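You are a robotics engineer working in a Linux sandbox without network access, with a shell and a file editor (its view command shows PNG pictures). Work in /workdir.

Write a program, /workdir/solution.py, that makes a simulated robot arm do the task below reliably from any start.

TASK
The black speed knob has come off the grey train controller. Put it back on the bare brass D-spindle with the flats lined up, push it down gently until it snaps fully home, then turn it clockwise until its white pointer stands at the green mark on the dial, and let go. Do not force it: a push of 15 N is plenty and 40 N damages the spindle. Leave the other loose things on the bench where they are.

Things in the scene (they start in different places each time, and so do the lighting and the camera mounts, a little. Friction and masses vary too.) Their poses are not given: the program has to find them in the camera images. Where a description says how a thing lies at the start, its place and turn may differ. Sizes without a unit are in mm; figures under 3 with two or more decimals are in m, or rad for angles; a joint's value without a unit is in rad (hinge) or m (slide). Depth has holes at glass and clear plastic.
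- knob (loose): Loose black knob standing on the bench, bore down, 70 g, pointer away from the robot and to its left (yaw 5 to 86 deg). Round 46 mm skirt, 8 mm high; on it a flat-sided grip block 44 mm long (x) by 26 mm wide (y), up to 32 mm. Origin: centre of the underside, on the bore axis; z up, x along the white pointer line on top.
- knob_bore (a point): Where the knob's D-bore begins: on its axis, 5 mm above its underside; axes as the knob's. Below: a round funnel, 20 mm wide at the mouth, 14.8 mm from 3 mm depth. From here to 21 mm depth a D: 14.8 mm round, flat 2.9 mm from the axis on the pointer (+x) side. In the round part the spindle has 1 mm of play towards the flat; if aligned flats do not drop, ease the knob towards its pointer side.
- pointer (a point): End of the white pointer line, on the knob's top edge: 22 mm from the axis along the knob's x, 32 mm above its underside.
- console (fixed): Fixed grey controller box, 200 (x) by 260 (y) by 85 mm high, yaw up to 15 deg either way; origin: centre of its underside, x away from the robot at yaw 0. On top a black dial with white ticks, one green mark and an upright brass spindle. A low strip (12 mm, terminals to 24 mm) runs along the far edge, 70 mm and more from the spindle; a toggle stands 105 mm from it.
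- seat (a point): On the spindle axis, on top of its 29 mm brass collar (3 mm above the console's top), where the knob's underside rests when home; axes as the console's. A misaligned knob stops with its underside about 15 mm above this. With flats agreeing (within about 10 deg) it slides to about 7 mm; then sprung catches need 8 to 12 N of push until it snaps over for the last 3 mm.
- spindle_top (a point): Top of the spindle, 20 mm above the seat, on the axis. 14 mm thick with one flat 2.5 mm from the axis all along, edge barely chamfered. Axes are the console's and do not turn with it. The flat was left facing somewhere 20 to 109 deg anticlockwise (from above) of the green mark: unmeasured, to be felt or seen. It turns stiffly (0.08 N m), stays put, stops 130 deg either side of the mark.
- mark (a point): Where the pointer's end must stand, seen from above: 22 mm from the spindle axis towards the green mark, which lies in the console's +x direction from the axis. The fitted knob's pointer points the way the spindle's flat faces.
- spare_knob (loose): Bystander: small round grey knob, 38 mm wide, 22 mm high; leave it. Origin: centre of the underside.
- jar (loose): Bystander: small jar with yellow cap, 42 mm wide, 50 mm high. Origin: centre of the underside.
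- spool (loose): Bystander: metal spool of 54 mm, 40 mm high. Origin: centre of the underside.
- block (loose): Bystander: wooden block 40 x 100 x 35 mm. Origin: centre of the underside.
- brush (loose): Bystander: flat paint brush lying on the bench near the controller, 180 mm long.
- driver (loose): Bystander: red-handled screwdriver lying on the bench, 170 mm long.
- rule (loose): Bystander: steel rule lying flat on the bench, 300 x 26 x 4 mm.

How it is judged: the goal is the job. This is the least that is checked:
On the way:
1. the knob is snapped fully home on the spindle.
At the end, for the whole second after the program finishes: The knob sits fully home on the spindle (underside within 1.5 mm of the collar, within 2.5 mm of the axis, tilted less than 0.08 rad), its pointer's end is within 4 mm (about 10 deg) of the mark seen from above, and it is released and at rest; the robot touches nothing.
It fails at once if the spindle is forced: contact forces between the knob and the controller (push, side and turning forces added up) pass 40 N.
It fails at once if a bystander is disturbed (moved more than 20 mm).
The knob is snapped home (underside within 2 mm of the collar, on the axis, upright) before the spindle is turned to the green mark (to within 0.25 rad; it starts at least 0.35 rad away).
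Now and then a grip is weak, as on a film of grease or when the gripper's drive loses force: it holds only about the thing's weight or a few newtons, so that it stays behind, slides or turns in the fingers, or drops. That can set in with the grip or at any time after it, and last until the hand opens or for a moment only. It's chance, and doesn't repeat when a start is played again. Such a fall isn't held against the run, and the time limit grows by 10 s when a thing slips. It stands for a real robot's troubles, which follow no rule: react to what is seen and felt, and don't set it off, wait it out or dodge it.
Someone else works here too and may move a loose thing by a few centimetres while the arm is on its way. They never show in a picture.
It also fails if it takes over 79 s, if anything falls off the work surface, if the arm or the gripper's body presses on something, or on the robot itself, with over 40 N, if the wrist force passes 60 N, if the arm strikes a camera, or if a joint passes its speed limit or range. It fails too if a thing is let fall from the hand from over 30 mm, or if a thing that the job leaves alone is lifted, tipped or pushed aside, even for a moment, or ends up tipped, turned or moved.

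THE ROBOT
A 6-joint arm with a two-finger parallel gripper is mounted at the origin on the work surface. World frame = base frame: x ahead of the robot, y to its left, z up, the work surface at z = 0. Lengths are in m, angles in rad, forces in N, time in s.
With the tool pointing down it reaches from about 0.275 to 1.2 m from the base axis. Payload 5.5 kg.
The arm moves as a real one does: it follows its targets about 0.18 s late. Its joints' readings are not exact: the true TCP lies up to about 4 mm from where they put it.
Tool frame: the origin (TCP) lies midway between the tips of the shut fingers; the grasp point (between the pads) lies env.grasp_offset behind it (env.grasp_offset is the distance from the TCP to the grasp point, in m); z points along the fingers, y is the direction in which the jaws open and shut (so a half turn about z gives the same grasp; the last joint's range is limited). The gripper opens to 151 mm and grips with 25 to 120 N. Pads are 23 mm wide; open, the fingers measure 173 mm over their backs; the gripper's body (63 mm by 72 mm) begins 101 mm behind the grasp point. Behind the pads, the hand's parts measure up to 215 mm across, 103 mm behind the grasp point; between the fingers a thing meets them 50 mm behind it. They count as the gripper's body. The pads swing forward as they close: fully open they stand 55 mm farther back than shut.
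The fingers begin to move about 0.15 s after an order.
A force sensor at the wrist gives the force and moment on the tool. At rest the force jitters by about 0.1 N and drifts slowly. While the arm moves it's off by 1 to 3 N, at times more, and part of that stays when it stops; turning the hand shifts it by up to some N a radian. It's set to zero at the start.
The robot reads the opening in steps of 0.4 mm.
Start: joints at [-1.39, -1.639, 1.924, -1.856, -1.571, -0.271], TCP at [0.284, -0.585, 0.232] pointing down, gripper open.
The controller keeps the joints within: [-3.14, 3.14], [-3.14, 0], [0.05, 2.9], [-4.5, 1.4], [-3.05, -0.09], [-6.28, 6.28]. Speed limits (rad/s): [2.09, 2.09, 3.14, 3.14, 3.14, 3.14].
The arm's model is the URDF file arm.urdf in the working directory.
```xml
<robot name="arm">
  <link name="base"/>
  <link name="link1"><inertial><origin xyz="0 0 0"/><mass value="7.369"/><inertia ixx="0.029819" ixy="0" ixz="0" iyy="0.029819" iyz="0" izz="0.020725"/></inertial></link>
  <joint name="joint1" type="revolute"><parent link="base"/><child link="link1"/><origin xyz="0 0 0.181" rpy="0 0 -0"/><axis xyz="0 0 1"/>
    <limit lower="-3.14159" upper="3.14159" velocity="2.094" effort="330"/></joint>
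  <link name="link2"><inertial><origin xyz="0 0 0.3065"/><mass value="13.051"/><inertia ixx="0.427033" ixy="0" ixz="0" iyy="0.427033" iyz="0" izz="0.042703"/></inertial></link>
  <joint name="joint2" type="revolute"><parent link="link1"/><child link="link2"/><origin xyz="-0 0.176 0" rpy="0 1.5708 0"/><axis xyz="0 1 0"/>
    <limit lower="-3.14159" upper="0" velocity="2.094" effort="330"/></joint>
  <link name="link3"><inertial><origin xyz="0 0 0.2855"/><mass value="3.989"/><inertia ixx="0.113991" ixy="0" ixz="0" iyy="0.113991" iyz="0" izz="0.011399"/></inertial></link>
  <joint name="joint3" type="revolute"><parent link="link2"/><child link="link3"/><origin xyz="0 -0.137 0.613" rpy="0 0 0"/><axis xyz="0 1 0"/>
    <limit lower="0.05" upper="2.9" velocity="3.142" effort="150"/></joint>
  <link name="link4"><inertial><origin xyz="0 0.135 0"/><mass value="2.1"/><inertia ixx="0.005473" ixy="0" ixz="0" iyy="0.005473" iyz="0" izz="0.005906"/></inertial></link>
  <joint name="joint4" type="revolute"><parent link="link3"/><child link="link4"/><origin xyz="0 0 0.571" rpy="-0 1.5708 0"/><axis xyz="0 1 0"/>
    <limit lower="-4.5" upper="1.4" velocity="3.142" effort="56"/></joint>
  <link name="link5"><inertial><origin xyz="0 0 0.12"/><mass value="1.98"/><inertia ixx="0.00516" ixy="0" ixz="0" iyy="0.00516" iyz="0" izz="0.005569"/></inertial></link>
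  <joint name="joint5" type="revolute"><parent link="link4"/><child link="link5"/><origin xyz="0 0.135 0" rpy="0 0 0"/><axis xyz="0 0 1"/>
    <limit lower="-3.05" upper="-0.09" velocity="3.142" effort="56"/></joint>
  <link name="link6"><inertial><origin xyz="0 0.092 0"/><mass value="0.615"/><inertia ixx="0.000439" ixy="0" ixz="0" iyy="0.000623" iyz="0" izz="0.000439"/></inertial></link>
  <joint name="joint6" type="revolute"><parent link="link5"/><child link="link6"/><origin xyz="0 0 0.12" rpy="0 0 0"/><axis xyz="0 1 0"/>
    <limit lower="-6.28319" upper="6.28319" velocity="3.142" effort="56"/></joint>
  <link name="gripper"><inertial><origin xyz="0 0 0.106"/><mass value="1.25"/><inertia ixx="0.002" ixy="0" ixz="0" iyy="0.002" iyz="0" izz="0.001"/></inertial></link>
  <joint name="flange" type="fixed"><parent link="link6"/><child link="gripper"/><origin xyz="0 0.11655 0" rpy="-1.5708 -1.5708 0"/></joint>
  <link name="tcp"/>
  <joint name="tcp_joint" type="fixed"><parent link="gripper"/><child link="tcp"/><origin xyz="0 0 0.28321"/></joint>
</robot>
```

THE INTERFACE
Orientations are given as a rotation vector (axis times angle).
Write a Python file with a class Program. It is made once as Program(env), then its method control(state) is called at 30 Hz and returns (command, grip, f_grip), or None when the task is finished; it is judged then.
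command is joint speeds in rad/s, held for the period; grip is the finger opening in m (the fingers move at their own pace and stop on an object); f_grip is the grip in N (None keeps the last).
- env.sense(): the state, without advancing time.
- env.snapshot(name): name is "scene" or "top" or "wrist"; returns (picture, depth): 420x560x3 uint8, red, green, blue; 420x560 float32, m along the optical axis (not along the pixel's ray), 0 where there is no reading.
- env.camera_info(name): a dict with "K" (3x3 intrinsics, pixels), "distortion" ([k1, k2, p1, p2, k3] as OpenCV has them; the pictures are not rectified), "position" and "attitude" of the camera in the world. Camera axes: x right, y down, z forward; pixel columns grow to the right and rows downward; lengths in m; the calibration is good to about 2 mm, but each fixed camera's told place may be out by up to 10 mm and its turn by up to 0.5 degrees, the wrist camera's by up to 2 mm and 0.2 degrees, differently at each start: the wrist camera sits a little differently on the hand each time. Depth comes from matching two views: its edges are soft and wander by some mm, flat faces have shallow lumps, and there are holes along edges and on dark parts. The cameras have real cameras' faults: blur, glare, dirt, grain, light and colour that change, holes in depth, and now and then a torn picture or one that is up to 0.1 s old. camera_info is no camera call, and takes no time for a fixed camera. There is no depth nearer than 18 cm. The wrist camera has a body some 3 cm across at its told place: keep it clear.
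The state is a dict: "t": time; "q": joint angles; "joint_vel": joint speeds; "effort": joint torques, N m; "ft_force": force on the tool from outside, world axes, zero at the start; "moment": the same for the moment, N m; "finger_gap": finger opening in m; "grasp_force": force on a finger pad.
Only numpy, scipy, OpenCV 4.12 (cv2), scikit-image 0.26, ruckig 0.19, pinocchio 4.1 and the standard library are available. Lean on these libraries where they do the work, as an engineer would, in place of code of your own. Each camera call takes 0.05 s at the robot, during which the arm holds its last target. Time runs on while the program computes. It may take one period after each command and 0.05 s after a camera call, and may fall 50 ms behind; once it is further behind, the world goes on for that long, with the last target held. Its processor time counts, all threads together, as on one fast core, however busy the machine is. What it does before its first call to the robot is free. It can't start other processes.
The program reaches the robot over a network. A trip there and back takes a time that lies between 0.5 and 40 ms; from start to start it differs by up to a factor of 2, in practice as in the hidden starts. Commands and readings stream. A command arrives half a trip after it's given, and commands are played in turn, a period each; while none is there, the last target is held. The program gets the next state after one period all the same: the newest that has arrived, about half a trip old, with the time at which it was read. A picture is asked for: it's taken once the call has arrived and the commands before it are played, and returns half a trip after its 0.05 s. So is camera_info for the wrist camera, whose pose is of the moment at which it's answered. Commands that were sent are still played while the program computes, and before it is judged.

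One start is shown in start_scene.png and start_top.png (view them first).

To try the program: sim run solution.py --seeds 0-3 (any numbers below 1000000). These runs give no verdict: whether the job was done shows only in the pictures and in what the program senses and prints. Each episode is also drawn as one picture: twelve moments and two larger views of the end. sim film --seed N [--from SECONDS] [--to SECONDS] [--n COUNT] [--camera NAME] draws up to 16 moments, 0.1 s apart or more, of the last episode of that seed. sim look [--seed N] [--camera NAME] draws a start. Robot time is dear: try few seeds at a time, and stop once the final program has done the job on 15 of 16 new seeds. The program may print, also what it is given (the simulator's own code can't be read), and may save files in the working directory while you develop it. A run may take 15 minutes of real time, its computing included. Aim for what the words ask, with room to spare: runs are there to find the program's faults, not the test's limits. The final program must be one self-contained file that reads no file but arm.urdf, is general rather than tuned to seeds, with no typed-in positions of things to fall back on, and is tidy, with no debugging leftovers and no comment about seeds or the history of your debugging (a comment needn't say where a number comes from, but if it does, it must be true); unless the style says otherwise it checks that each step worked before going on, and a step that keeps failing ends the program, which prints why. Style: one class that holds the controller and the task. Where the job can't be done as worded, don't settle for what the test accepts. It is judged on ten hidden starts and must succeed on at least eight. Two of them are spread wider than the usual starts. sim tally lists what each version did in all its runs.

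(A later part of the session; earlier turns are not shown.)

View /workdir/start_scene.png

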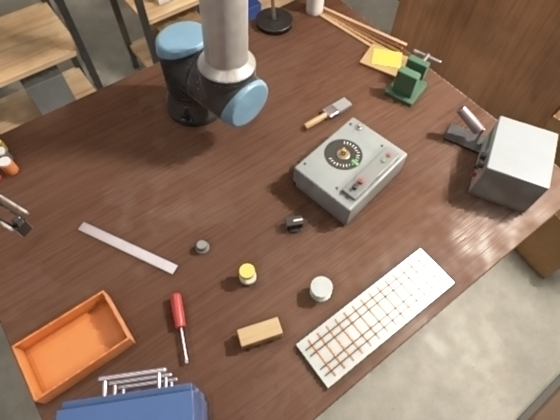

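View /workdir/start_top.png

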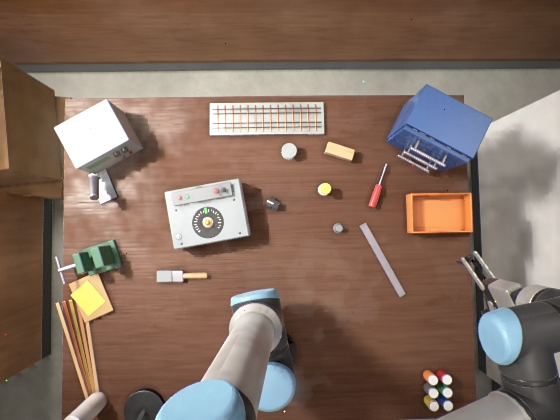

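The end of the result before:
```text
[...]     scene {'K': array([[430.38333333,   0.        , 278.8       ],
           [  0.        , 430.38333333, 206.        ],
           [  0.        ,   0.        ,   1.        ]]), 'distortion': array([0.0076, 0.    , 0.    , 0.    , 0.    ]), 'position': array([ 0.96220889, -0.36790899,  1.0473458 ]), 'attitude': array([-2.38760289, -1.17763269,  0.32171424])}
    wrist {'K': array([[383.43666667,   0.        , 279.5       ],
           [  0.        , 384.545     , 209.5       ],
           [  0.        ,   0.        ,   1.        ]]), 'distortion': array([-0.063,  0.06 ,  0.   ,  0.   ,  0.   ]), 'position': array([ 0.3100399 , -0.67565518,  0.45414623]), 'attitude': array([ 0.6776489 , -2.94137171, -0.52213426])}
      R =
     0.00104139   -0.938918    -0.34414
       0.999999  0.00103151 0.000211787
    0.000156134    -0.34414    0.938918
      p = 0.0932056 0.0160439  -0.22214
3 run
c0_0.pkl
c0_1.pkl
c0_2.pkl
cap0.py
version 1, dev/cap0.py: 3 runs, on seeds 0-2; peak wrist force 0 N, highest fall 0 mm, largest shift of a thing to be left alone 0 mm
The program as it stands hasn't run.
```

```bash
cd /workdir; cat > dev/v0.py <<'E'
import pickle,numpy as np,cv2
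from scipy.spatial.transform import Rotation as Ro
rows=[]
for k in range(3):
    o=pickle.load(open(f'dev/c0_{k}.pkl','rb'))
    i,(im,d)=o['top']
    u,v=np.meshgrid(np.arange(560.),np.arange(420.))
    r=cv2.undistortPoints(np.stack([u,v],-1).reshape(-1,1,2),i['K'],i['distortion']).reshape(420,560,2)
    P=np.dstack([r,np.ones((420,560))])*d[...,None]@Ro.from_rotvec(i['attitude']).as_matrix().T+i['position']
    h=cv2.applyColorMap(np.clip((P[...,2]+.02)/.14*255,0,255).astype('u1'),cv2.COLORMAP_JET);h[d==0]=0
    rows.append(cv2.resize(np.hstack([im[120:290,130:410,::-1],h[120:290,130:410]]),None,fx=2.5,fy=2.5,interpolation=cv2.INTER_NEAREST))
    print(np.median(P[240:280,300:350,2]),P[240:280,300:350,2].std())
cv2.imwrite('dev/a.png',np.vstack(rows))
E
python dev/v0.py
```

View /workdir/dev/a.png

```text
-0.002664279348477794 0.09293043865621009
0.0078072834412044045 0.04865705324697052
0.007547678482255682 0.0822214670507469
```

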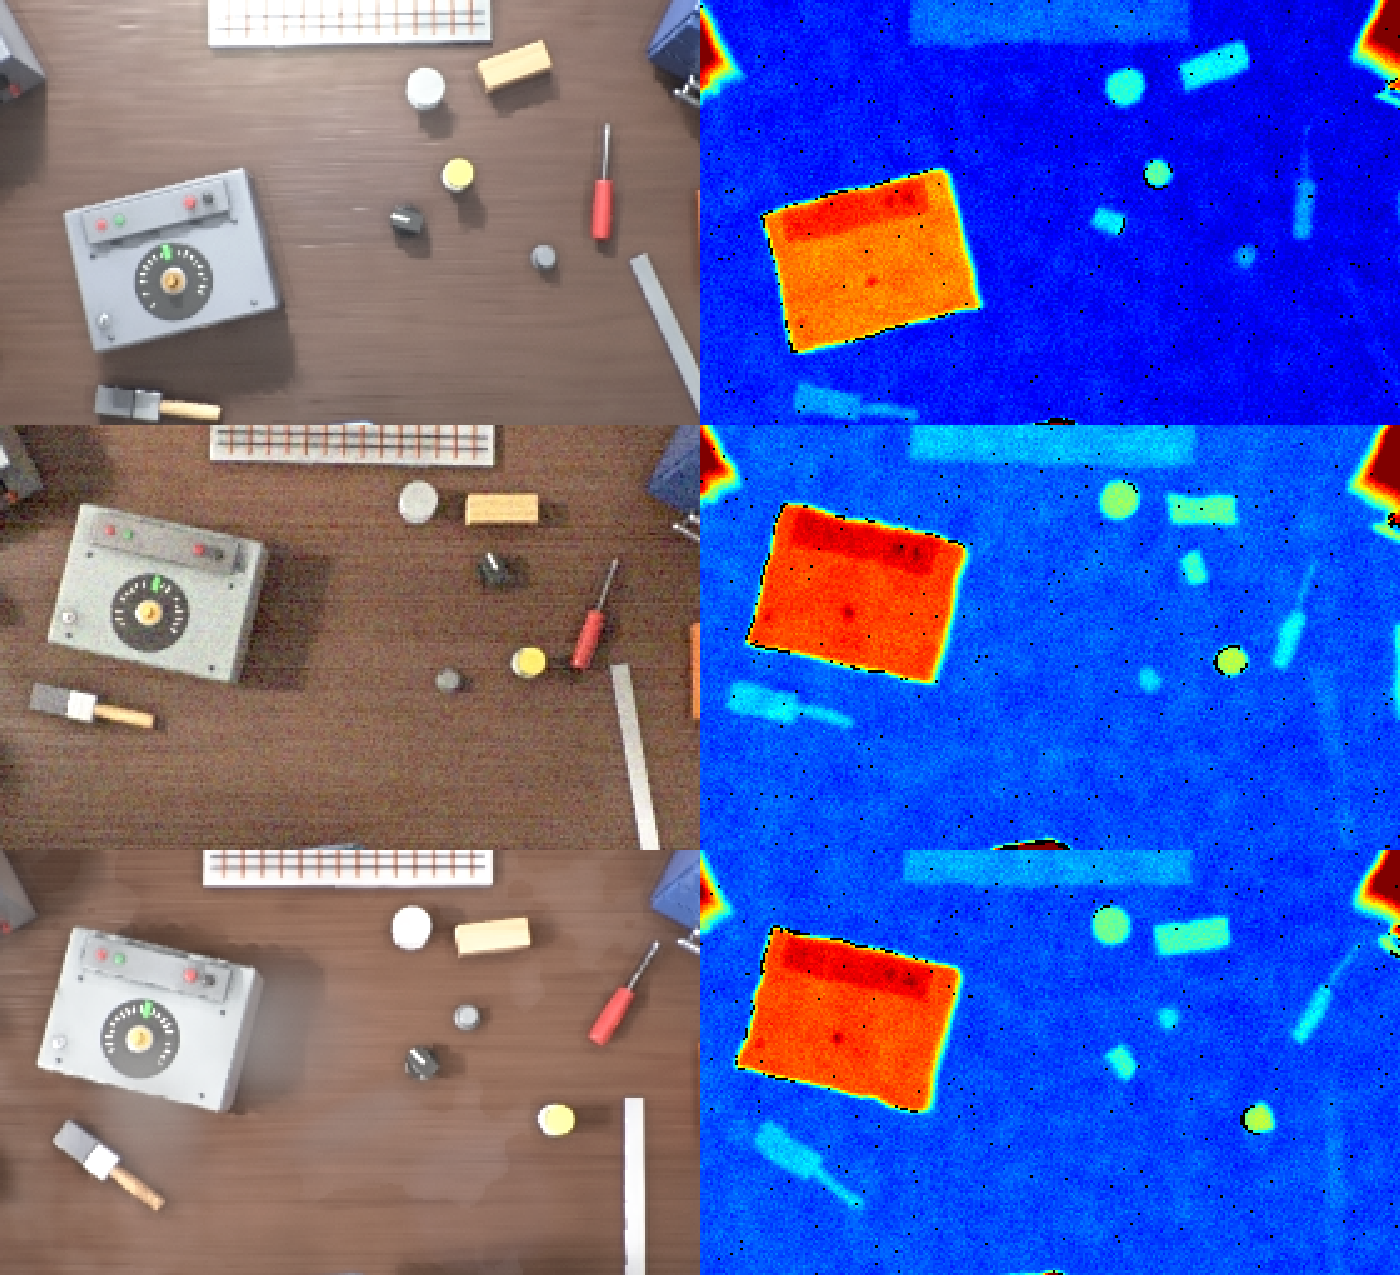

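```bash
cd /workdir; cat > dev/cap1.py <<'E'
import numpy as np, pickle, time, os, cv2
import pinocchio as pin
from ruckig import Ruckig, InputParameter, Trajectory
DT=1/30
def down(yaw): return pin.rpy.rpyToMatrix(np.pi,0,yaw)
class Program:
    def __init__(s, env):
        s.env=env
        s.m=pin.buildModelFromUrdf('arm.urdf'); s.d=s.m.createData(); s.f=s.m.getFrameId('tcp')
        s.st=env.sense(); s.q=np.array(s.st['q']); s.pose=s.meas(); s.grip=.15; s.out=[]; s.log=[]
        s.g=s.task()
    def fk(s,q):
        pin.framesForwardKinematics(s.m,s.d,q); return s.d.oMf[s.f].copy()
    def meas(s):
        T=s.fk(np.array(s.st['q'])); return np.r_[T.translation,np.arctan2(T.rotation[1,0],T.rotation[0,0])]
    def control(s,st):
        s.st=st
        s.log.append(np.r_[st['t'],s.pose,s.meas(),st['ft_force'],st['moment'],st['finger_gap'],st['grasp_force']])
        try: next(s.g)
        except StopIteration:
            pickle.dump((s.out,np.array(s.log)),open('dev/c1_%d.pkl'%len([f for f in os.listdir('dev') if f.startswith('c1_')]),'wb'))
            return None
        G=pin.SE3(down(s.pose[3]),s.pose[:3]); q=s.q.copy()
        for _ in range(3):
            e=pin.log6(s.fk(q).actInv(G)).vector
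            q+=np.linalg.solve(pin.computeFrameJacobian(s.m,s.d,q,s.f),e)
        v=(q-s.q)/DT; s.q=q
        return v,s.grip,40
    def move(s,goal):
        i=InputParameter(4); i.current_position=s.pose; i.target_position=goal
        i.max_velocity=[.45,.45,.3,1.8]; i.max_acceleration=[1.2,1.2,1.2,4]; i.max_jerk=[6,6,6,25]
        tr=Trajectory(4); Ruckig(4).calculate(i,tr)
        for t in np.arange(DT,tr.duration+DT,DT):
            s.pose=np.array(tr.at_time(min(t,tr.duration))[0]); yield
    def wait(s,T):
        for _ in range(round(T/DT)): yield
    def snap(s,tag):
        yield from s.wait(.6)
        a=s.env.snapshot('wrist'); b=s.env.snapshot('wrist'); i=s.env.camera_info('wrist')
        s.out.append((tag,i,a,b,s.meas(),s.st['finger_gap']))
    def task(s):
        i=s.env.camera_info('top'); im,d=s.env.snapshot('top'); s.out.append(('top',i,(im,d),(im,d),None,0))
        u,v=np.meshgrid(np.arange(560.),np.arange(420.))
        r=cv2.undistortPoints(np.stack([u,v],-1).reshape(-1,1,2),i['K'],i['distortion']).reshape(420,560,2)
        P=np.dstack([r,np.ones((420,560))])*cv2.medianBlur(d,3)[...,None]@pin.exp3(i['attitude']).T+i['position']
        roi=(P[...,0]>.3)&(P[...,0]<.8)&(abs(P[...,1])<.5)
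        h=P[...,2]-np.median(P[roi][:,2])
        n,L=cv2.connectedComponents(((h>.07)&(h<.125)&roi).astype('u1'))
        k=np.argmax(np.bincount(L.ravel())[1:])+1
        rc=cv2.minAreaRect(P[L==k][:,:2].astype('f4')); print(rc)
        c=np.array(rc[0]); cy=np.radians((rc[2]+45)%90-45); c=c-.02*np.array([np.cos(cy),np.sin(cy)])
        n,L=cv2.connectedComponents(((h>.018)&roi).astype('u1')); best=[]
        for k in range(1,n):
            mk=L==k
            if 40<mk.sum()<250:
                rk=cv2.minAreaRect(P[mk][:,:2].astype('f4')); best.append((np.median(im[mk]),rk)); print(best[-1],np.percentile(h[mk],75))
        rk=min(best)[1]; kp=np.array(rk[0]); ky=np.radians((rk[2]+(90 if rk[1][0]<rk[1][1] else 0)+45)%180-45)
        yield
        def under(p,z,yaw): return np.r_[p-down(yaw)[:2,:2]@[.093,.016],z,yaw]
        s.grip=.06
        yield from s.move(np.r_[under(c,.2,cy+1)])
        yield from s.move(under(c,.135,cy+1)); yield from s.snap('cA')
        yield from s.move(np.r_[c,.135,cy+1]); yield from s.snap('cB')
        yield from s.move(np.r_[c,.135,cy]); yield from s.snap('cC')
        yield from s.move(under(kp,.135,ky)); yield from s.snap('kA')
        yield from s.move(np.r_[kp,.135,ky]); yield from s.snap('kB')
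        yield from s.move(np.r_[kp,.05,ky]); yield from s.snap('kC')
        yield from s.move(np.r_[kp,.014,ky]); yield from s.snap('kD')
        s.grip=0; yield from s.wait(.6); yield from s.snap('kE')
        yield from s.move(np.r_[kp,.14,ky]); yield from s.snap('kF')
        yield from s.move(np.r_[c,.14,cy+1]); yield from s.snap('kG')
E
sim run dev/cap1.py --seeds 0-2
cat > dev/v1.py <<'E'
import pickle,numpy as np,cv2,sys
from scipy.spatial.transform import Rotation as Ro
out,log=pickle.load(open(f'dev/c1_{sys.argv[1]}.pkl','rb'))
ims=[o[2][0][...,::-1] for o in out[1:]]
ims=ims[:4]+ims[5:]
cv2.imwrite(f'dev/a{sys.argv[1]}.png',np.vstack([np.hstack(ims[i:i+3]) for i in (0,3,6)]))
E
for k in 0 1 2; do python dev/v1.py $k; done
```

View /workdir/dev/a0.png

View /workdir/dev/a1.png

```text
seed 0: ran (19.77 s)
  peaks (forces smoothed over 0.04 s; joint_speed as a share of its limit): {'wrist_N': 2.49, 'joint_speed': 0.54}
  printed:
    ((0.6055734157562256, 0.2717512845993042), (0.26484745740890503, 0.20401886105537415), 75.87981414794922)
    (np.float64(97.0), ((0.45180314779281616, -0.04328647628426552), (0.0, 0.0), 0.0)) 1.2267594819040548
    (np.float64(108.5), ((0.45180314779281616, -0.04328647628426552), (0.0, 0.0), 0.0)) 1.2267594819040548
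    (np.float64(152.0), ((0.45180314779281616, -0.04328647628426552), (0.0, 0.0), 0.0)) 1.2267594819040548
    (np.float64(127.0), ((0.45180314779281616, -0.04328647628426552), (0.0, 0.0), 0.0)) 1.2267594819040548
    (np.float64(140.0), ((0.45180314779281616, -0.04328647628426552), (0.0, 0.0), 0.0)) 1.2267594819040548
    (np.float64(117.0), ((0.45180314779281616, -0.04328647628426552), (0.0, 0.0), 0.0)) 1.2267594819040548
    (np.float64(136.5), ((0.45180314779281616, -0.04328647628426552), (0.0, 0.0), 0.0)) 1.2267594819040548
    (np.float64(114.0), ((0.45180314779281616, -0.04328647628426552), (0.0, 0.0), 0.0)) 1.2267594819040548
    (np.float64(138.0), ((0.45180314779281616, -0.04328647628426552), (0.0, 0.0), 0.0)) 1.2267594819040548
    (np.float64(121.5), ((0.45180314779281616, -0.04328647628426552), (0.0, 0.0), 0.0)) 1.2267594819040548
    (np.float64(255.0), ((0.7403842210769653, -0.09038947522640228), (0.05027170106768608, 0.05044851079583168), 88.34481811523438)) 0.03849122693757656
    (np.float64(100.0), ((0.45180314779281616, -0.04328647628426552), (0.0, 0.0), 0.0)) 1.2267594819040548
    (np.float64(119.0), ((0.45180314779281616, -0.04328647628426552), (0.0, 0.0), 0.0)) 1.2267594819040548
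    (np.float64(121.0), ((0.6099765300750732, -0.3761816918849945), (0.016260268166661263, 0.07958348840475082), 55.83538818359375)) 0.022974366269837843
    (np.float64(118.0), ((0.45180314779281616, -0.04328647628426552), (0.0, 0.0), 0.0)) 1.2267594819040548
    (np.float64(116.0), ((0.5462214946746826, -0.10481833666563034), (0.040309567004442215, 0.02773663029074669), 43.018470764160156)) 0.029568062324762612
    (np.float64(82.5), ((0.45180314779281616, -0.04328647628426552), (0.0, 0.0), 0.0)) 1.2267594819040548
    (np.float64(255.0), ((0.44889241456985474, -0.18036045134067535), (0.04157383739948273, 0.2710399627685547), 7.503950119018555)) 0.04844623024561284
    (np.float64(255.0), ((0.40437638759613037, 0.341537207365036), (0.0343049019575119, 0.031538788229227066), 16.877017974853516)) 0.01954973780864866
    (np.float64(94.0), ((0.45180314779281616, -0.04328647628426552), (0.0, 0.0), 0.0)) 1.2267594819040548
    (np.float64(114.0), ((0.45180314779281616, -0.04328647628426552), (0.0, 0.0), 0.0)) 1.2267594819040548
    (np.float64(164.0), ((0.45180314779281616, -0.04328647628426552), (0.0, 0.0), 0.0)) 1.2267594819040548
    (np.float64(98.5), ((0.45180314779281616, -0.04328647628426552), (0.0, 0.0), 0.0)) 1.2267594819040548
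    (np.float64(222.0), ((0.45180314779281616, -0.04328647628426552), (0.0, 0.0), 0.0)) 1.2267594819040548
    (np.float64(175.0), ((0.45180314779281616, -0.04328647628426552), (0.0, 0.0), 0.0)) 1.2267594819040548
    (np.float64(201.0), ((0.45180314779281616, -0.04328647628426552), (0.0, 0.0), 0.0)) 1.2267594819040548
seed 1: ran (19.6 s)
  peaks (forces smoothed over 0.04 s; joint_speed as a share of its limit): {'wrist_N': 2.08, 'joint_speed': 0.61}
  printed:
    ((0.47372183203697205, 0.26756376028060913), (0.2064184546470642, 0.26422637701034546), 12.346248626708984)
    (np.float64(112.0), ((0.42935001850128174, -0.031203988939523697), (0.0, 0.0), 0.0)) 1.2531270362790186
    (np.float64(137.0), ((0.42935001850128174, -0.031203988939523697), (0.0, 0.0), 0.0)) 1.2531270362790186
    (np.float64(155.0), ((0.42935001850128174, -0.031203988939523697), (0.0, 0.0), 0.0)) 1.2531270362790186
    (np.float64(164.0), ((0.42935001850128174, -0.031203988939523697), (0.0, 0.0), 0.0)) 1.2531270362790186
    (np.float64(166.0), ((0.42935001850128174, -0.031203988939523697), (0.0, 0.0), 0.0)) 1.2531270362790186
    (np.float64(151.0), ((0.42935001850128174, -0.031203988939523697), (0.0, 0.0), 0.0)) 1.2531270362790186
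    (np.float64(201.0), ((0.42935001850128174, -0.031203988939523697), (0.0, 0.0), 0.0)) 1.2531270362790186
    (np.float64(214.0), ((0.42935001850128174, -0.031203988939523697), (0.0, 0.0), 0.0)) 1.2531270362790186
    (np.float64(163.0), ((0.42935001850128174, -0.031203988939523697), (0.0, 0.0), 0.0)) 1.2531270362790186
    (np.float64(180.0), ((0.42935001850128174, -0.031203988939523697), (0.0, 0.0), 0.0)) 1.2531270362790186
    (np.float64(130.0), ((0.42935001850128174, -0.031203988939523697), (0.0, 0.0), 0.0)) 1.2531270362790186
    (np.float64(205.0), ((0.42935001850128174, -0.031203988939523697), (0.0, 0.0), 0.0)) 1.2531270362790186
    (np.float64(166.0), ((0.42935001850128174, -0.031203988939523697), (0.0, 0.0), 0.0)) 1.2531270362790186
    (np.float64(252.0), ((0.7211766839027405, -0.09434480220079422), (0.04930012673139572, 0.05476267635822296), 43.86669921875)) 0.037191844294043874
    (np.float64(89.0), ((0.42935001850128174, -0.031203988939523697), (0.0, 0.0), 0.0)) 1.2531270362790186
    (np.float64(72.5), ((0.42935001850128174, -0.031203988939523697), (0.0, 0.0), 0.0)) 1.2531270362790186
    (np.float64(119.0), ((0.42935001850128174, -0.031203988939523697), (0.0, 0.0), 0.0)) 1.2531270362790186
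    (np.float64(255.0), ((0.520146906375885, -0.08689466118812561), (0.037054501473903656, 0.2125670611858368), 54.695430755615234)) 0.04426017966208179
    (np.float64(123.0), ((0.5370919108390808, -0.34847819805145264), (0.014137143269181252, 0.06663999706506729), 80.6858901977539)) 0.01959389385623478
    (np.float64(134.0), ((0.4961555600166321, -0.4949222207069397), (0.13427045941352844, 0.00998056773096323), 0.07558713853359222)) 0.03215053913749494
    (np.float64(120.0), ((0.5251802206039429, -0.06744018197059631), (0.045546531677246094, 0.02893054485321045), 69.09371948242188)) 0.03001630888929918
    (np.float64(126.0), ((0.42935001850128174, -0.031203988939523697), (0.0, 0.0), 0.0)) 1.2531270362790186
    (np.float64(136.0), ((0.42935001850128174, -0.031203988939523697), (0.0, 0.0), 0.0)) 1.2531270362790186
    (np.float64(162.0), ((0.42935001850128174, -0.031203988939523697), (0.0, 0.0), 0.0)) 1.2531270362790186
    (np.float64(108.0), ((0.42935001850128174, -0.031203988939523697), (0.0, 0.0), 0.0)) 1.2531270362790186
    (np.float64(95.0), ((0.35850629210472107, -0.263276606798172), (0.48489490151405334, 0.019572876393795013), 75.33589172363281)) 0.6415038804655206
    (np.float64(128.0), ((0.42935001850128174, -0.031203988939523697), (0.0, 0.0), 0.0)) 1.2531270362790186
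    (np.float64(88.0), ((0.42935001850128174, -0.031203988939523697), (0.0, 0.0), 0.0)) 1.2531270362790186
    (np.float64(92.0), ((0.42935001850128174, -0.031203988939523697), (0.0, 0.0), 0.0)) 1.2531270362790186
    (np.float64(72.0), ((0.42935001850128174, -0.031203988939523697), (0.0, 0.0), 0.0)) 1.2531270362790186
    (np.float64(110.0), ((0.42935001850128174, -0.031203988939523697), (0.0, 0.0), 0.0)) 1.2531270362790186
    (np.float64(63.0), ((0.42935001850128174, -0.031203988939523697), (0.0, 0.0), 0.0)) 1.2531270362790186
    (np.float64(103.5), ((0.42935001850128174, -0.031203988939523697), (0.0, 0.0), 0.0)) 1.2531270362790186
    (np.float64(162.0), ((0.42935001850128174, -0.031203988939523697), (0.0, 0.0), 0.0)) 1.2531270362790186
seed 2: ran (19.65 s, 0.05 s of it while the program computed)
  peaks (forces smoothed over 0.04 s; joint_speed as a share of its limit): {'wrist_N': 2.64, 'joint_speed': 0.53}
  printed:
    ((0.6037620902061462, 0.2692203223705292), (0.26421913504600525, 0.20532527565956116), 78.96601867675781)
    (np.float64(88.0), ((0.4442859888076782, -0.016161605715751648), (0.0, 0.0), 0.0)) 1.2529140990351761
    (np.float64(81.0), ((0.4442859888076782, -0.016161605715751648), (0.0, 0.0), 0.0)) 1.2529140990351761
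    (np.float64(130.0), ((0.4442859888076782, -0.016161605715751648), (0.0, 0.0), 0.0)) 1.2529140990351761
    (np.float64(85.0), ((0.4442859888076782, -0.016161605715751648), (0.0, 0.0), 0.0)) 1.2529140990351761
    (np.float64(125.0), ((0.4442859888076782, -0.016161605715751648), (0.0, 0.0), 0.0)) 1.2529140990351761
    (np.float64(148.0), ((0.4442859888076782, -0.016161605715751648), (0.0, 0.0), 0.0)) 1.2529140990351761
    (np.float64(135.0), ((0.4442859888076782, -0.016161605715751648), (0.0, 0.0), 0.0)) 1.2529140990351761
    (np.float64(117.0), ((0.4442859888076782, -0.016161605715751648), (0.0, 0.0), 0.0)) 1.2529140990351761
    (np.float64(116.0), ((0.4442859888076782, -0.016161605715751648), (0.0, 0.0), 0.0)) 1.2529140990351761
    (np.float64(217.0), ((0.752001941204071, -0.09772451967000961), (0.05389189347624779, 0.05770495906472206), 10.954362869262695)) 0.04157626558565036
    (np.float64(65.5), ((0.4442859888076782, -0.016161605715751648), (0.0, 0.0), 0.0)) 1.2529140990351761
    (np.float64(54.0), ((0.4442859888076782, -0.016161605715751648), (0.0, 0.0), 0.0)) 1.2529140990351761
    (np.float64(88.0), ((0.6535338163375854, -0.20674429833889008), (0.042738884687423706, 0.025805357843637466), 19.283729553222656)) 0.028575871772378636
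    (np.float64(73.0), ((0.4442859888076782, -0.016161605715751648), (0.0, 0.0), 0.0)) 1.2529140990351761
    (np.float64(104.0), ((0.5530022978782654, -0.34457945823669434), (0.020471999421715736, 0.07825056463479996), 69.95043182373047)) 0.02242029030371684
    (np.float64(219.0), ((0.49486029148101807, -0.1469438076019287), (0.04189344495534897, 0.2772938907146454), 12.55056095123291)) 0.047317701919217026
    (np.float64(251.5), ((0.4368690550327301, 0.3851754367351532), (0.021464351564645767, 0.03218216449022293), 0.907916247844696)) 0.021566272848727752
    (np.float64(147.0), ((0.4442859888076782, -0.016161605715751648), (0.0, 0.0), 0.0)) 1.2529140990351761
    (np.float64(113.5), ((0.4442859888076782, -0.016161605715751648), (0.0, 0.0), 0.0)) 1.2529140990351761
    (np.float64(194.0), ((0.4442859888076782, -0.016161605715751648), (0.0, 0.0), 0.0)) 1.2529140990351761
    (np.float64(127.0), ((0.4442859888076782, -0.016161605715751648), (0.0, 0.0), 0.0)) 1.2529140990351761
    (np.float64(156.5), ((0.4442859888076782, -0.016161605715751648), (0.0, 0.0), 0.0)) 1.2529140990351761
    (np.float64(147.0), ((0.4442859888076782, -0.016161605715751648), (0.0, 0.0), 0.0)) 1.2529140990351761
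    (np.float64(97.0), ((0.4442859888076782, -0.016161605715751648), (0.0, 0.0), 0.0)) 1.2529140990351761
    (np.float64(172.0), ((0.4442859888076782, -0.016161605715751648), (0.0, 0.0), 0.0)) 1.2529140990351761
    (np.float64(115.5), ((0.4442859888076782, -0.016161605715751648), (0.0, 0.0), 0.0)) 1.2529140990351761
    (np.float64(61.0), ((0.4442859888076782, -0.016161605715751648), (0.0, 0.0), 0.0)) 1.2529140990351761
    (np.float64(227.0), ((0.4442859888076782, -0.016161605715751648), (0.0, 0.0), 0.0)) 1.2529140990351761
    (np.float64(85.0), ((0.4442859888076782, -0.016161605715751648), (0.0, 0.0), 0.0)) 1.2529140990351761
seed 0 drawn, picture: /workdir/pics/film_6_0.png
seed 1 drawn, picture: /workdir/pics/film_6_1.png
seed 2 drawn, picture: /workdir/pics/film_6_2.png
3 run
```

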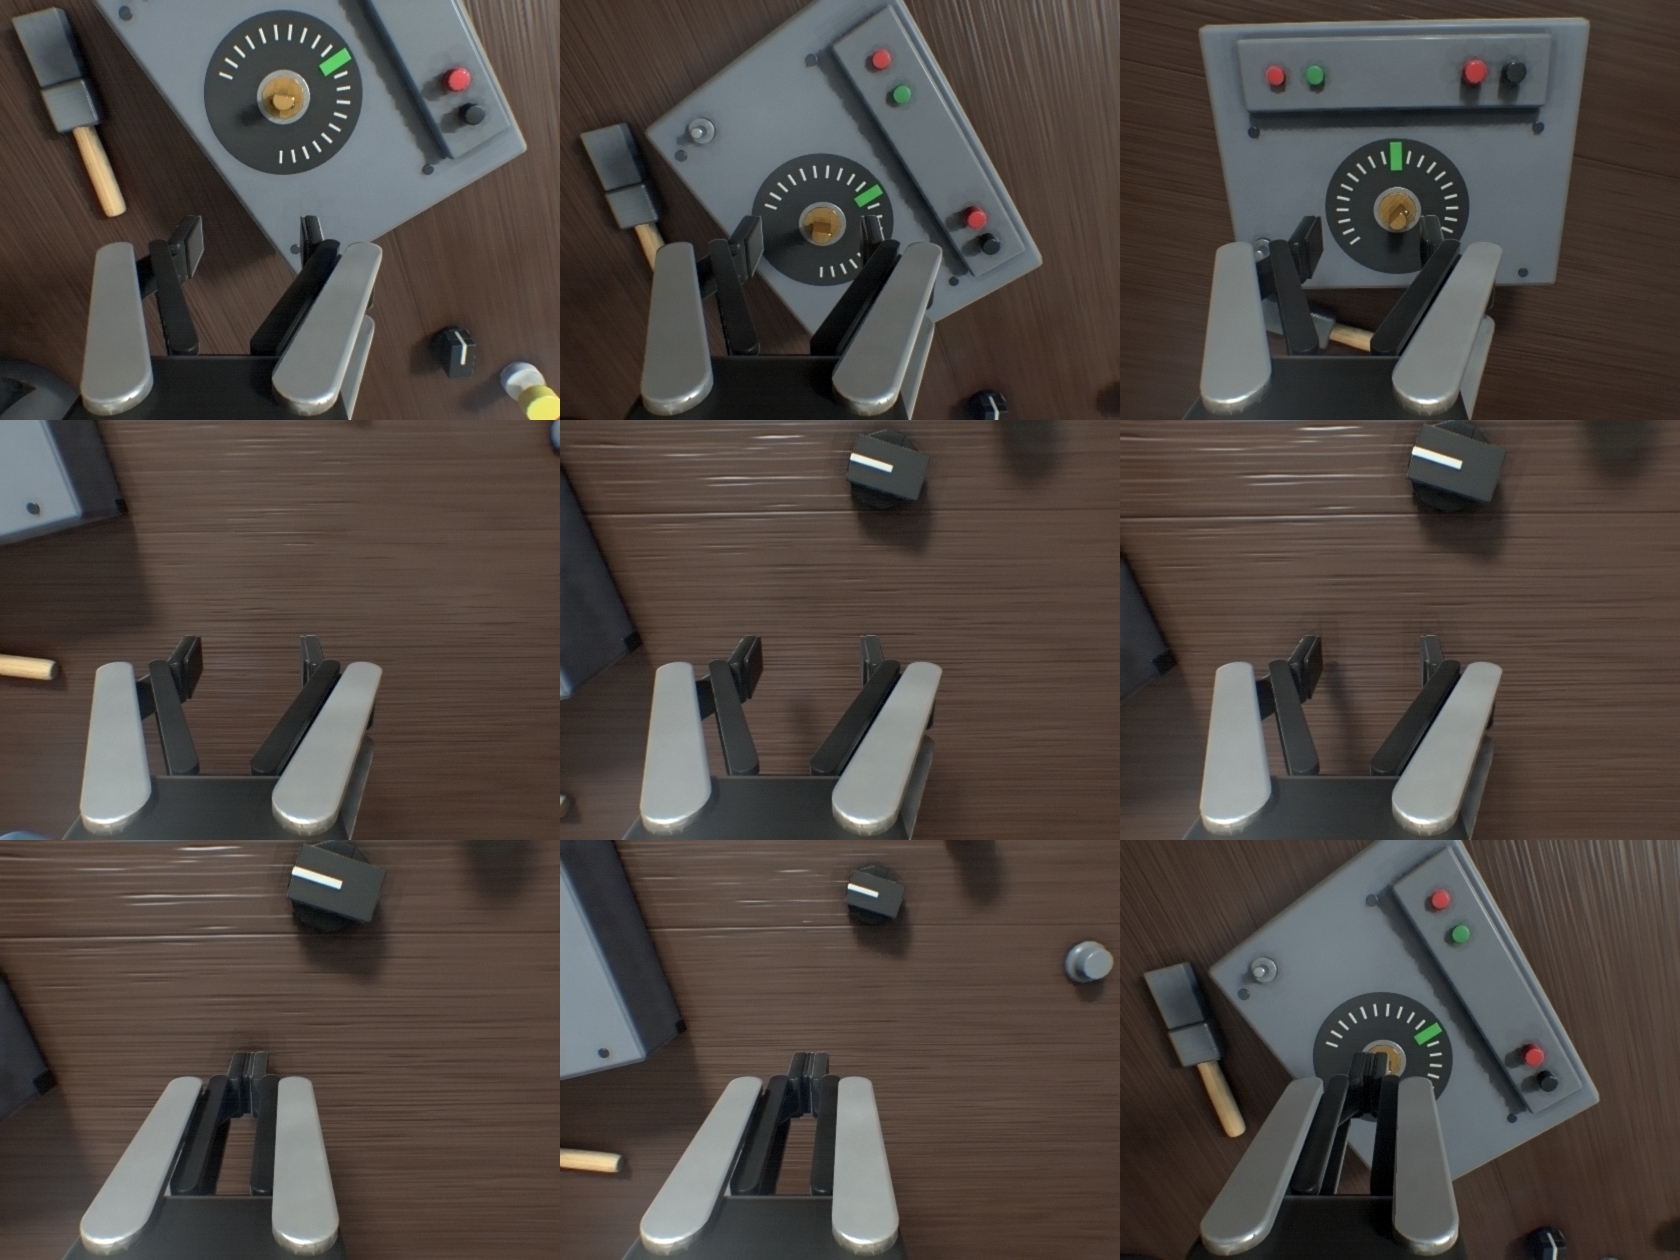

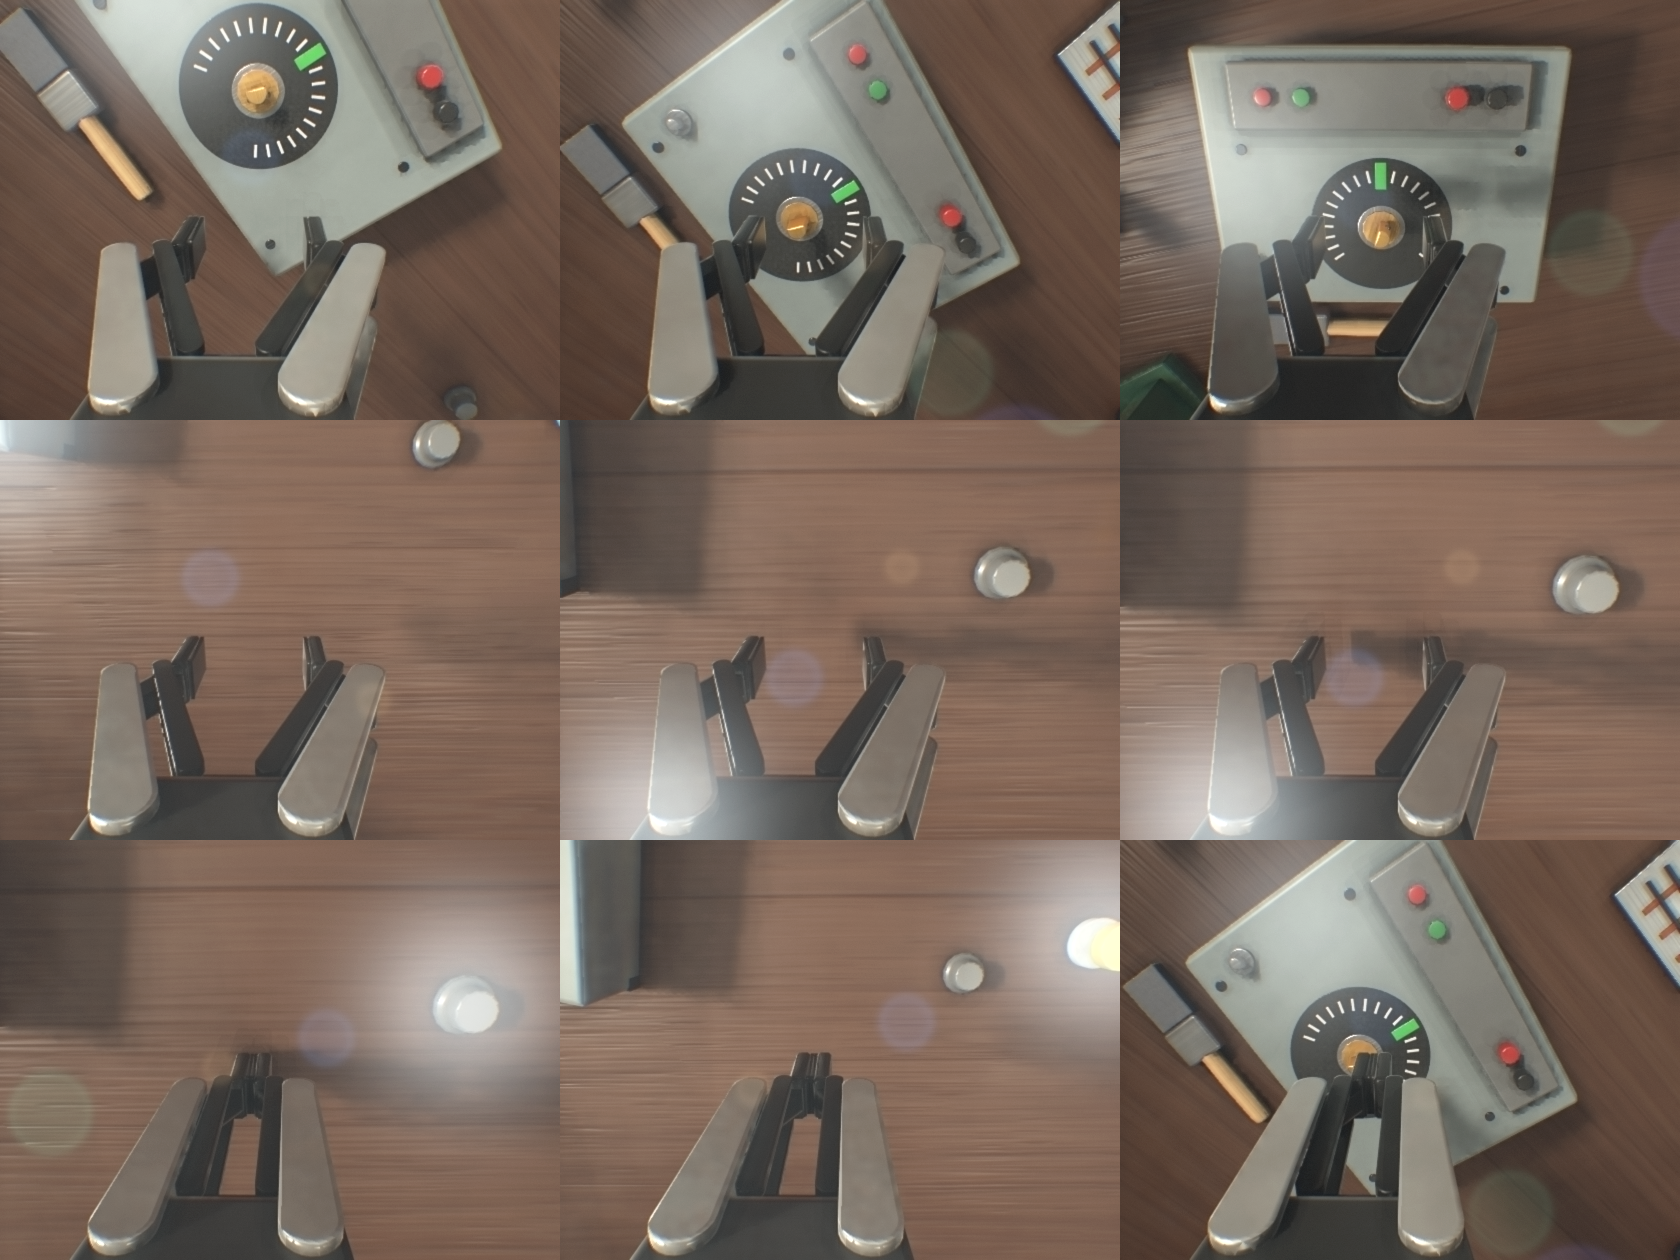

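```bash
cd /workdir; cat > dev/v2.py <<'E'
import pickle,numpy as np,cv2,sys
from scipy.spatial.transform import Rotation as Ro
def cloud(i,d):
    u,v=np.meshgrid(np.arange(560.),np.arange(420.))
    r=cv2.undistortPoints(np.stack([u,v],-1).reshape(-1,1,2),i['K'],i['distortion']).reshape(420,560,2)
    return np.dstack([r,np.ones((420,560))])*d[...,None]@Ro.from_rotvec(i['attitude']).as_matrix().T+i['position']
rows=[]
for k in range(3):
    out,log=pickle.load(open(f'dev/c1_{k}.pkl','rb')); row=[]
    for tag,i,(im,d),_,pose,gap in out[1:4]:
        f=im.astype(float); b=cv2.GaussianBlur(((f[...,0]-f[...,2]>70)*1.),(0,0),8); b[:,:220]=0;b[:,320:]=0; b[250:]=0
        v,u=np.unravel_index(b.argmax(),b.shape)
        P=cloud(i,d)
        z=P[...,2]; m=(d>0)&(abs(z-.085)<.006)&(np.linalg.norm(P[...,:2]-P[v,u,:2],axis=-1)<.07)
        A=np.c_[P[m][:,:2]-P[v,u,:2],np.ones(m.sum())]; c=np.linalg.lstsq(A,z[m],rcond=None)[0]; print(k,tag,c,(A@c-z[m]).std(),gap)
        row.append(cv2.resize(im[v-28:v+28,u-28:u+28,::-1],None,fx=6,fy=6,interpolation=cv2.INTER_CUBIC))
        if tag!='cC':
            h=cv2.applyColorMap(np.clip((z-.08)/.035*255,0,255).astype('u1'),cv2.COLORMAP_JET);h[d==0]=0
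            row.append(cv2.resize(h[v-28:v+28,u-28:u+28],None,fx=6,fy=6,interpolation=cv2.INTER_NEAREST))
    rows.append(np.hstack(row))
cv2.imwrite('dev/a.png',np.vstack(rows))
np.set_printoptions(precision=4,suppress=True,linewidth=200)
print(log[::12])
E
python dev/v2.py
```

View /workdir/dev/a.png

```text
0 cA [ 0.00256063 -0.00428506  0.08685564] 0.0009686968848323534 0.059892
0 cB [-0.00189737 -0.00682541  0.08609897] 0.000995316918484871 0.059892
0 cC [-0.00433773 -0.00418529  0.08714539] 0.0009617372421968678 0.059892
1 cA [ 0.00643764 -0.00451584  0.0862804 ] 0.0009777012204804816 0.059892
1 cB [ 0.00104414 -0.01151527  0.08635926] 0.0009547282578682577 0.059892
1 cC [-0.01029608  0.00016202  0.08555341] 0.0013304223482487594 0.059892
2 cA [0.00315898 0.00058461 0.08812617] 0.0009445596460470646 0.059892
2 cB [-0.00325694 -0.00732714  0.08826565] 0.0008986095287750294 0.059892
2 cC [-0.00428207  0.00541859  0.08827665] 0.0008924206165729541 0.059892
[[ 0.      0.2838 -0.5848  0.232  -1.119   0.2838 -0.5848  0.232  -1.119   0.      0.      0.     -0.0001 -0.001   0.0006  0.1507  0.    ]
 [ 0.45    0.3086 -0.5401  0.2275 -0.9595  0.2931 -0.5726  0.2297 -1.0702 -0.374  -1.686   0.5921 -0.3047  0.0914  0.0015  0.1228  0.    ]
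 [ 0.85    0.351  -0.3692  0.2219 -0.5807  0.3345 -0.4443  0.2251 -0.7416 -0.8611 -1.5129  0.2255 -0.0516  0.0295  0.0066  0.0599  0.    ]
 [ 1.25    0.3934 -0.1892  0.2163 -0.2019  0.3779 -0.2657  0.2193 -0.3636 -2.3223 -0.2167 -0.0242 -0.0099  0.0534  0.014   0.0599  0.    ]
 [ 1.65    0.4359 -0.0092  0.2107  0.177   0.4206 -0.0864  0.2132  0.0153 -2.4001 -0.2843  1.0541 -0.0415  0.0713  0.0109  0.0599  0.    ]
 [ 2.05    0.4783  0.1661  0.205   0.5558  0.4628  0.0922  0.2079  0.3944 -1.658  -1.3519  0.1687  0.0106  0.0832  0.0351  0.0599  0.    ]
 [ 2.45    0.5074  0.2247  0.2     0.7536  0.5006  0.2126  0.2021  0.7122 -2.5377 -0.5707 -0.326   0.1809 -0.0333  0.0394  0.0599  0.    ]
 [ 2.85    0.5074  0.2247  0.1646  0.7536  0.5077  0.2245  0.1889  0.7529 -2.9932 -3.2786  1.361  -0.0795  0.084   0.0516  0.0599  0.    ]
 [ 3.25    0.5074  0.2247  0.135   0.7536  0.5072  0.2246  0.1393  0.7535 -3.0539 -2.9665 -0.5743 -0.0793  0.0934  0.0402  0.0599  0.    ]
 [ 3.65    0.5074  0.2247  0.135   0.7536  0.5074  0.2247  0.1351  0.7535 -3.2954 -2.6894  0.045  -0.0789  0.1104  0.0492  0.0599  0.    ]
 [ 4.15    0.5199  0.2354  0.135   0.7536  0.509   0.2263  0.135   0.7535 -4.1137 -3.6634 -0.0992 -0.2006  0.2437  0.0327  0.0599  0.    ]
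 [ 4.55    0.5846  0.2751  0.135   0.7536  0.5635  0.2599  0.1355  0.7535 -1.5597 -1.7948 -0.5531 -0.0432 -0.0881  0.0417  0.0599  0.    ]
 [ 4.95    0.5862  0.2766  0.135   0.7536  0.5857  0.2762  0.135   0.7536 -2.9445 -2.6079 -0.1654 -0.0637  0.0591  0.0413  0.0599  0.    ]
 [ 5.45    0.5862  0.2766  0.135   0.7523  0.5862  0.2766  0.135   0.7535 -3.2175 -2.7754  0.002  -0.0764  0.0883  0.0367  0.0599  0.    ]
 [ 5.85    0.5862  0.2766  0.135   0.4505  0.5862  0.2766  0.135   0.634  -2.989  -2.709  -0.1541 -0.0634  0.0797  0.0358  0.0599  0.    ]
 [ 6.25    0.5862  0.2766  0.135  -0.14    0.5862  0.2766  0.135   0.0802 -3.3646 -1.4083  0.2188 -0.0284  0.0822  0.0181  0.0599  0.    ]
 [ 6.65    0.5862  0.2766  0.135  -0.2464  0.5862  0.2766  0.135  -0.229  -2.1437 -0.5784 -0.1447  0.0072  0.0491  0.0134  0.0599  0.    ]
 [ 7.05    0.5862  0.2766  0.135  -0.2464  0.5862  0.2766  0.135  -0.2462 -2.2235 -0.4835  0.0998 -0.0012  0.0575  0.0199  0.0599  0.    ]
 [ 7.5583  0.5676  0.258   0.135  -0.2068  0.5832  0.2735  0.135  -0.2362 -0.7004  0.9916 -0.1811  0.21   -0.1509  0.0154  0.0599  0.    ]
 [ 7.9583  0.461   0.106   0.135  -0.1136  0.5086  0.176   0.1366 -0.1526 -2.2356  0.6878 -0.0422  0.1152  0.0213  0.0237  0.0599  0.    ]
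 [ 8.3583  0.365  -0.0211  0.135  -0.0203  0.4005  0.0154  0.1366 -0.0601 -3.941  -4.4266  0.3363 -0.3615  0.2552  0.0175  0.0599  0.    ]
 [ 8.7583  0.3588 -0.0273  0.135   0.      0.36   -0.0263  0.1351 -0.003  -2.3503 -0.8539  0.0606 -0.0546  0.1096  0.016   0.0599  0.    ]
 [ 9.1583  0.3588 -0.0273  0.135   0.      0.3588 -0.0273  0.135  -0.0001 -2.4858 -0.8618  0.0378 -0.0408  0.0674  0.0232  0.0599  0.    ]
 [ 9.6583  0.4063 -0.0354  0.135   0.      0.3753 -0.0316  0.1352 -0.0001 -3.3824 -1.5265  0.3674 -0.0307  0.2962  0.0297  0.0599  0.    ]
 [10.0583  0.4518 -0.0433  0.135   0.      0.443  -0.041   0.1353  0.0001 -1.1688 -0.3204  0.0363 -0.0568 -0.1471  0.0182  0.0599  0.    ]
 [10.4583  0.4518 -0.0433  0.135   0.      0.4517 -0.0432  0.135   0.     -2.6094 -0.9969  0.1501 -0.0383  0.0731  0.0255  0.0599  0.    ]
 [10.9583  0.4518 -0.0433  0.127   0.      0.4519 -0.0433  0.1343  0.     -2.4046 -0.9242  0.4431 -0.0289  0.0813  0.0206  0.0599  0.    ]
 [11.3583  0.4518 -0.0433  0.0548  0.      0.4523 -0.0435  0.0824  0.     -2.8187 -1.3818 -0.3187 -0.0127  0.0779  0.0082  0.0599  0.    ]
 [11.7583  0.4518 -0.0433  0.05    0.      0.4517 -0.0433  0.0508 -0.     -2.5056 -1.0018  0.0225 -0.0222  0.0706  0.0288  0.0599  0.    ]
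 [12.1583  0.4518 -0.0433  0.05    0.      0.4518 -0.0433  0.05   -0.     -2.528  -0.7442  0.0507 -0.0315  0.066   0.016   0.0599  0.    ]
 [12.6583  0.4518 -0.0433  0.0195  0.      0.4521 -0.0434  0.037   0.     -2.3999 -1.1072  0.7973 -0.0243  0.0655  0.0241  0.0599  0.    ]
 [13.0583  0.4518 -0.0433  0.014   0.      0.4517 -0.0433  0.0147 -0.     -2.5277 -0.9692 -0.0255 -0.03    0.0585  0.0224  0.0599  0.    ]
 [13.4583  0.4518 -0.0433  0.014   0.      0.4518 -0.0433  0.014  -0.     -2.5963 -0.922   0.0855 -0.0159  0.0805  0.0175  0.0599  0.    ]
 [13.9583  0.4518 -0.0433  0.014   0.      0.4518 -0.0433  0.014  -0.     -2.7284 -0.9678  0.2786 -0.0409  0.067   0.0157  0.0216  0.    ]
 [14.3583  0.4518 -0.0433  0.014   0.      0.4518 -0.0433  0.014  -0.     -2.6586 -1.0198  0.0711 -0.0348  0.0782  0.0289  0.      0.    ]
 [14.7583  0.4518 -0.0433  0.014   0.      0.4518 -0.0433  0.014  -0.     -2.5047 -1.0012  0.111  -0.0306  0.0746  0.006  -0.      0.    ]
 [15.2667  0.4518 -0.0433  0.0658  0.      0.4515 -0.0432  0.0308 -0.0001 -2.5708 -0.8377 -1.771  -0.0332  0.0806  0.0275  0.      0.    ]
 [15.6667  0.4518 -0.0433  0.1395  0.      0.4528 -0.0438  0.1205  0.     -1.6937 -0.9913  1.2511 -0.0289  0.0575  0.0218  0.      0.    ]
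 [16.0667  0.4518 -0.0433  0.14    0.      0.4519 -0.0433  0.1397  0.     -2.4574 -1.0265 -0.078  -0.0061  0.0773  0.0317  0.      0.    ]
 [16.5667  0.4528 -0.0423  0.14    0.0042  0.4518 -0.0433  0.14    0.0001 -2.6357 -0.7731  0.0106 -0.0557  0.089   0.0263  0.      0.    ]
 [16.9667  0.4995  0.0528  0.14    0.2599  0.4778 -0.0042  0.1402  0.13   -3.4898 -3.8591  0.2156 -0.3847  0.1203  0.0358  0.      0.    ]
 [17.3667  0.5541  0.2256  0.14    0.587   0.5328  0.1535  0.1408  0.4477 -3.0545 -1.7545 -0.6358  0.0117  0.0694  0.0475  0.      0.    ]
 [17.7667  0.5862  0.2766  0.14    0.7536  0.5798  0.2668  0.1403  0.7209 -2.6572 -1.2911 -0.3328  0.1815 -0.0743  0.0469 -0.      0.    ]
 [18.1667  0.5862  0.2766  0.14    0.7536  0.5861  0.2765  0.14    0.753  -2.9552 -2.6554  0.0911 -0.0686  0.0808  0.0379 -0.      0.    ]]
```

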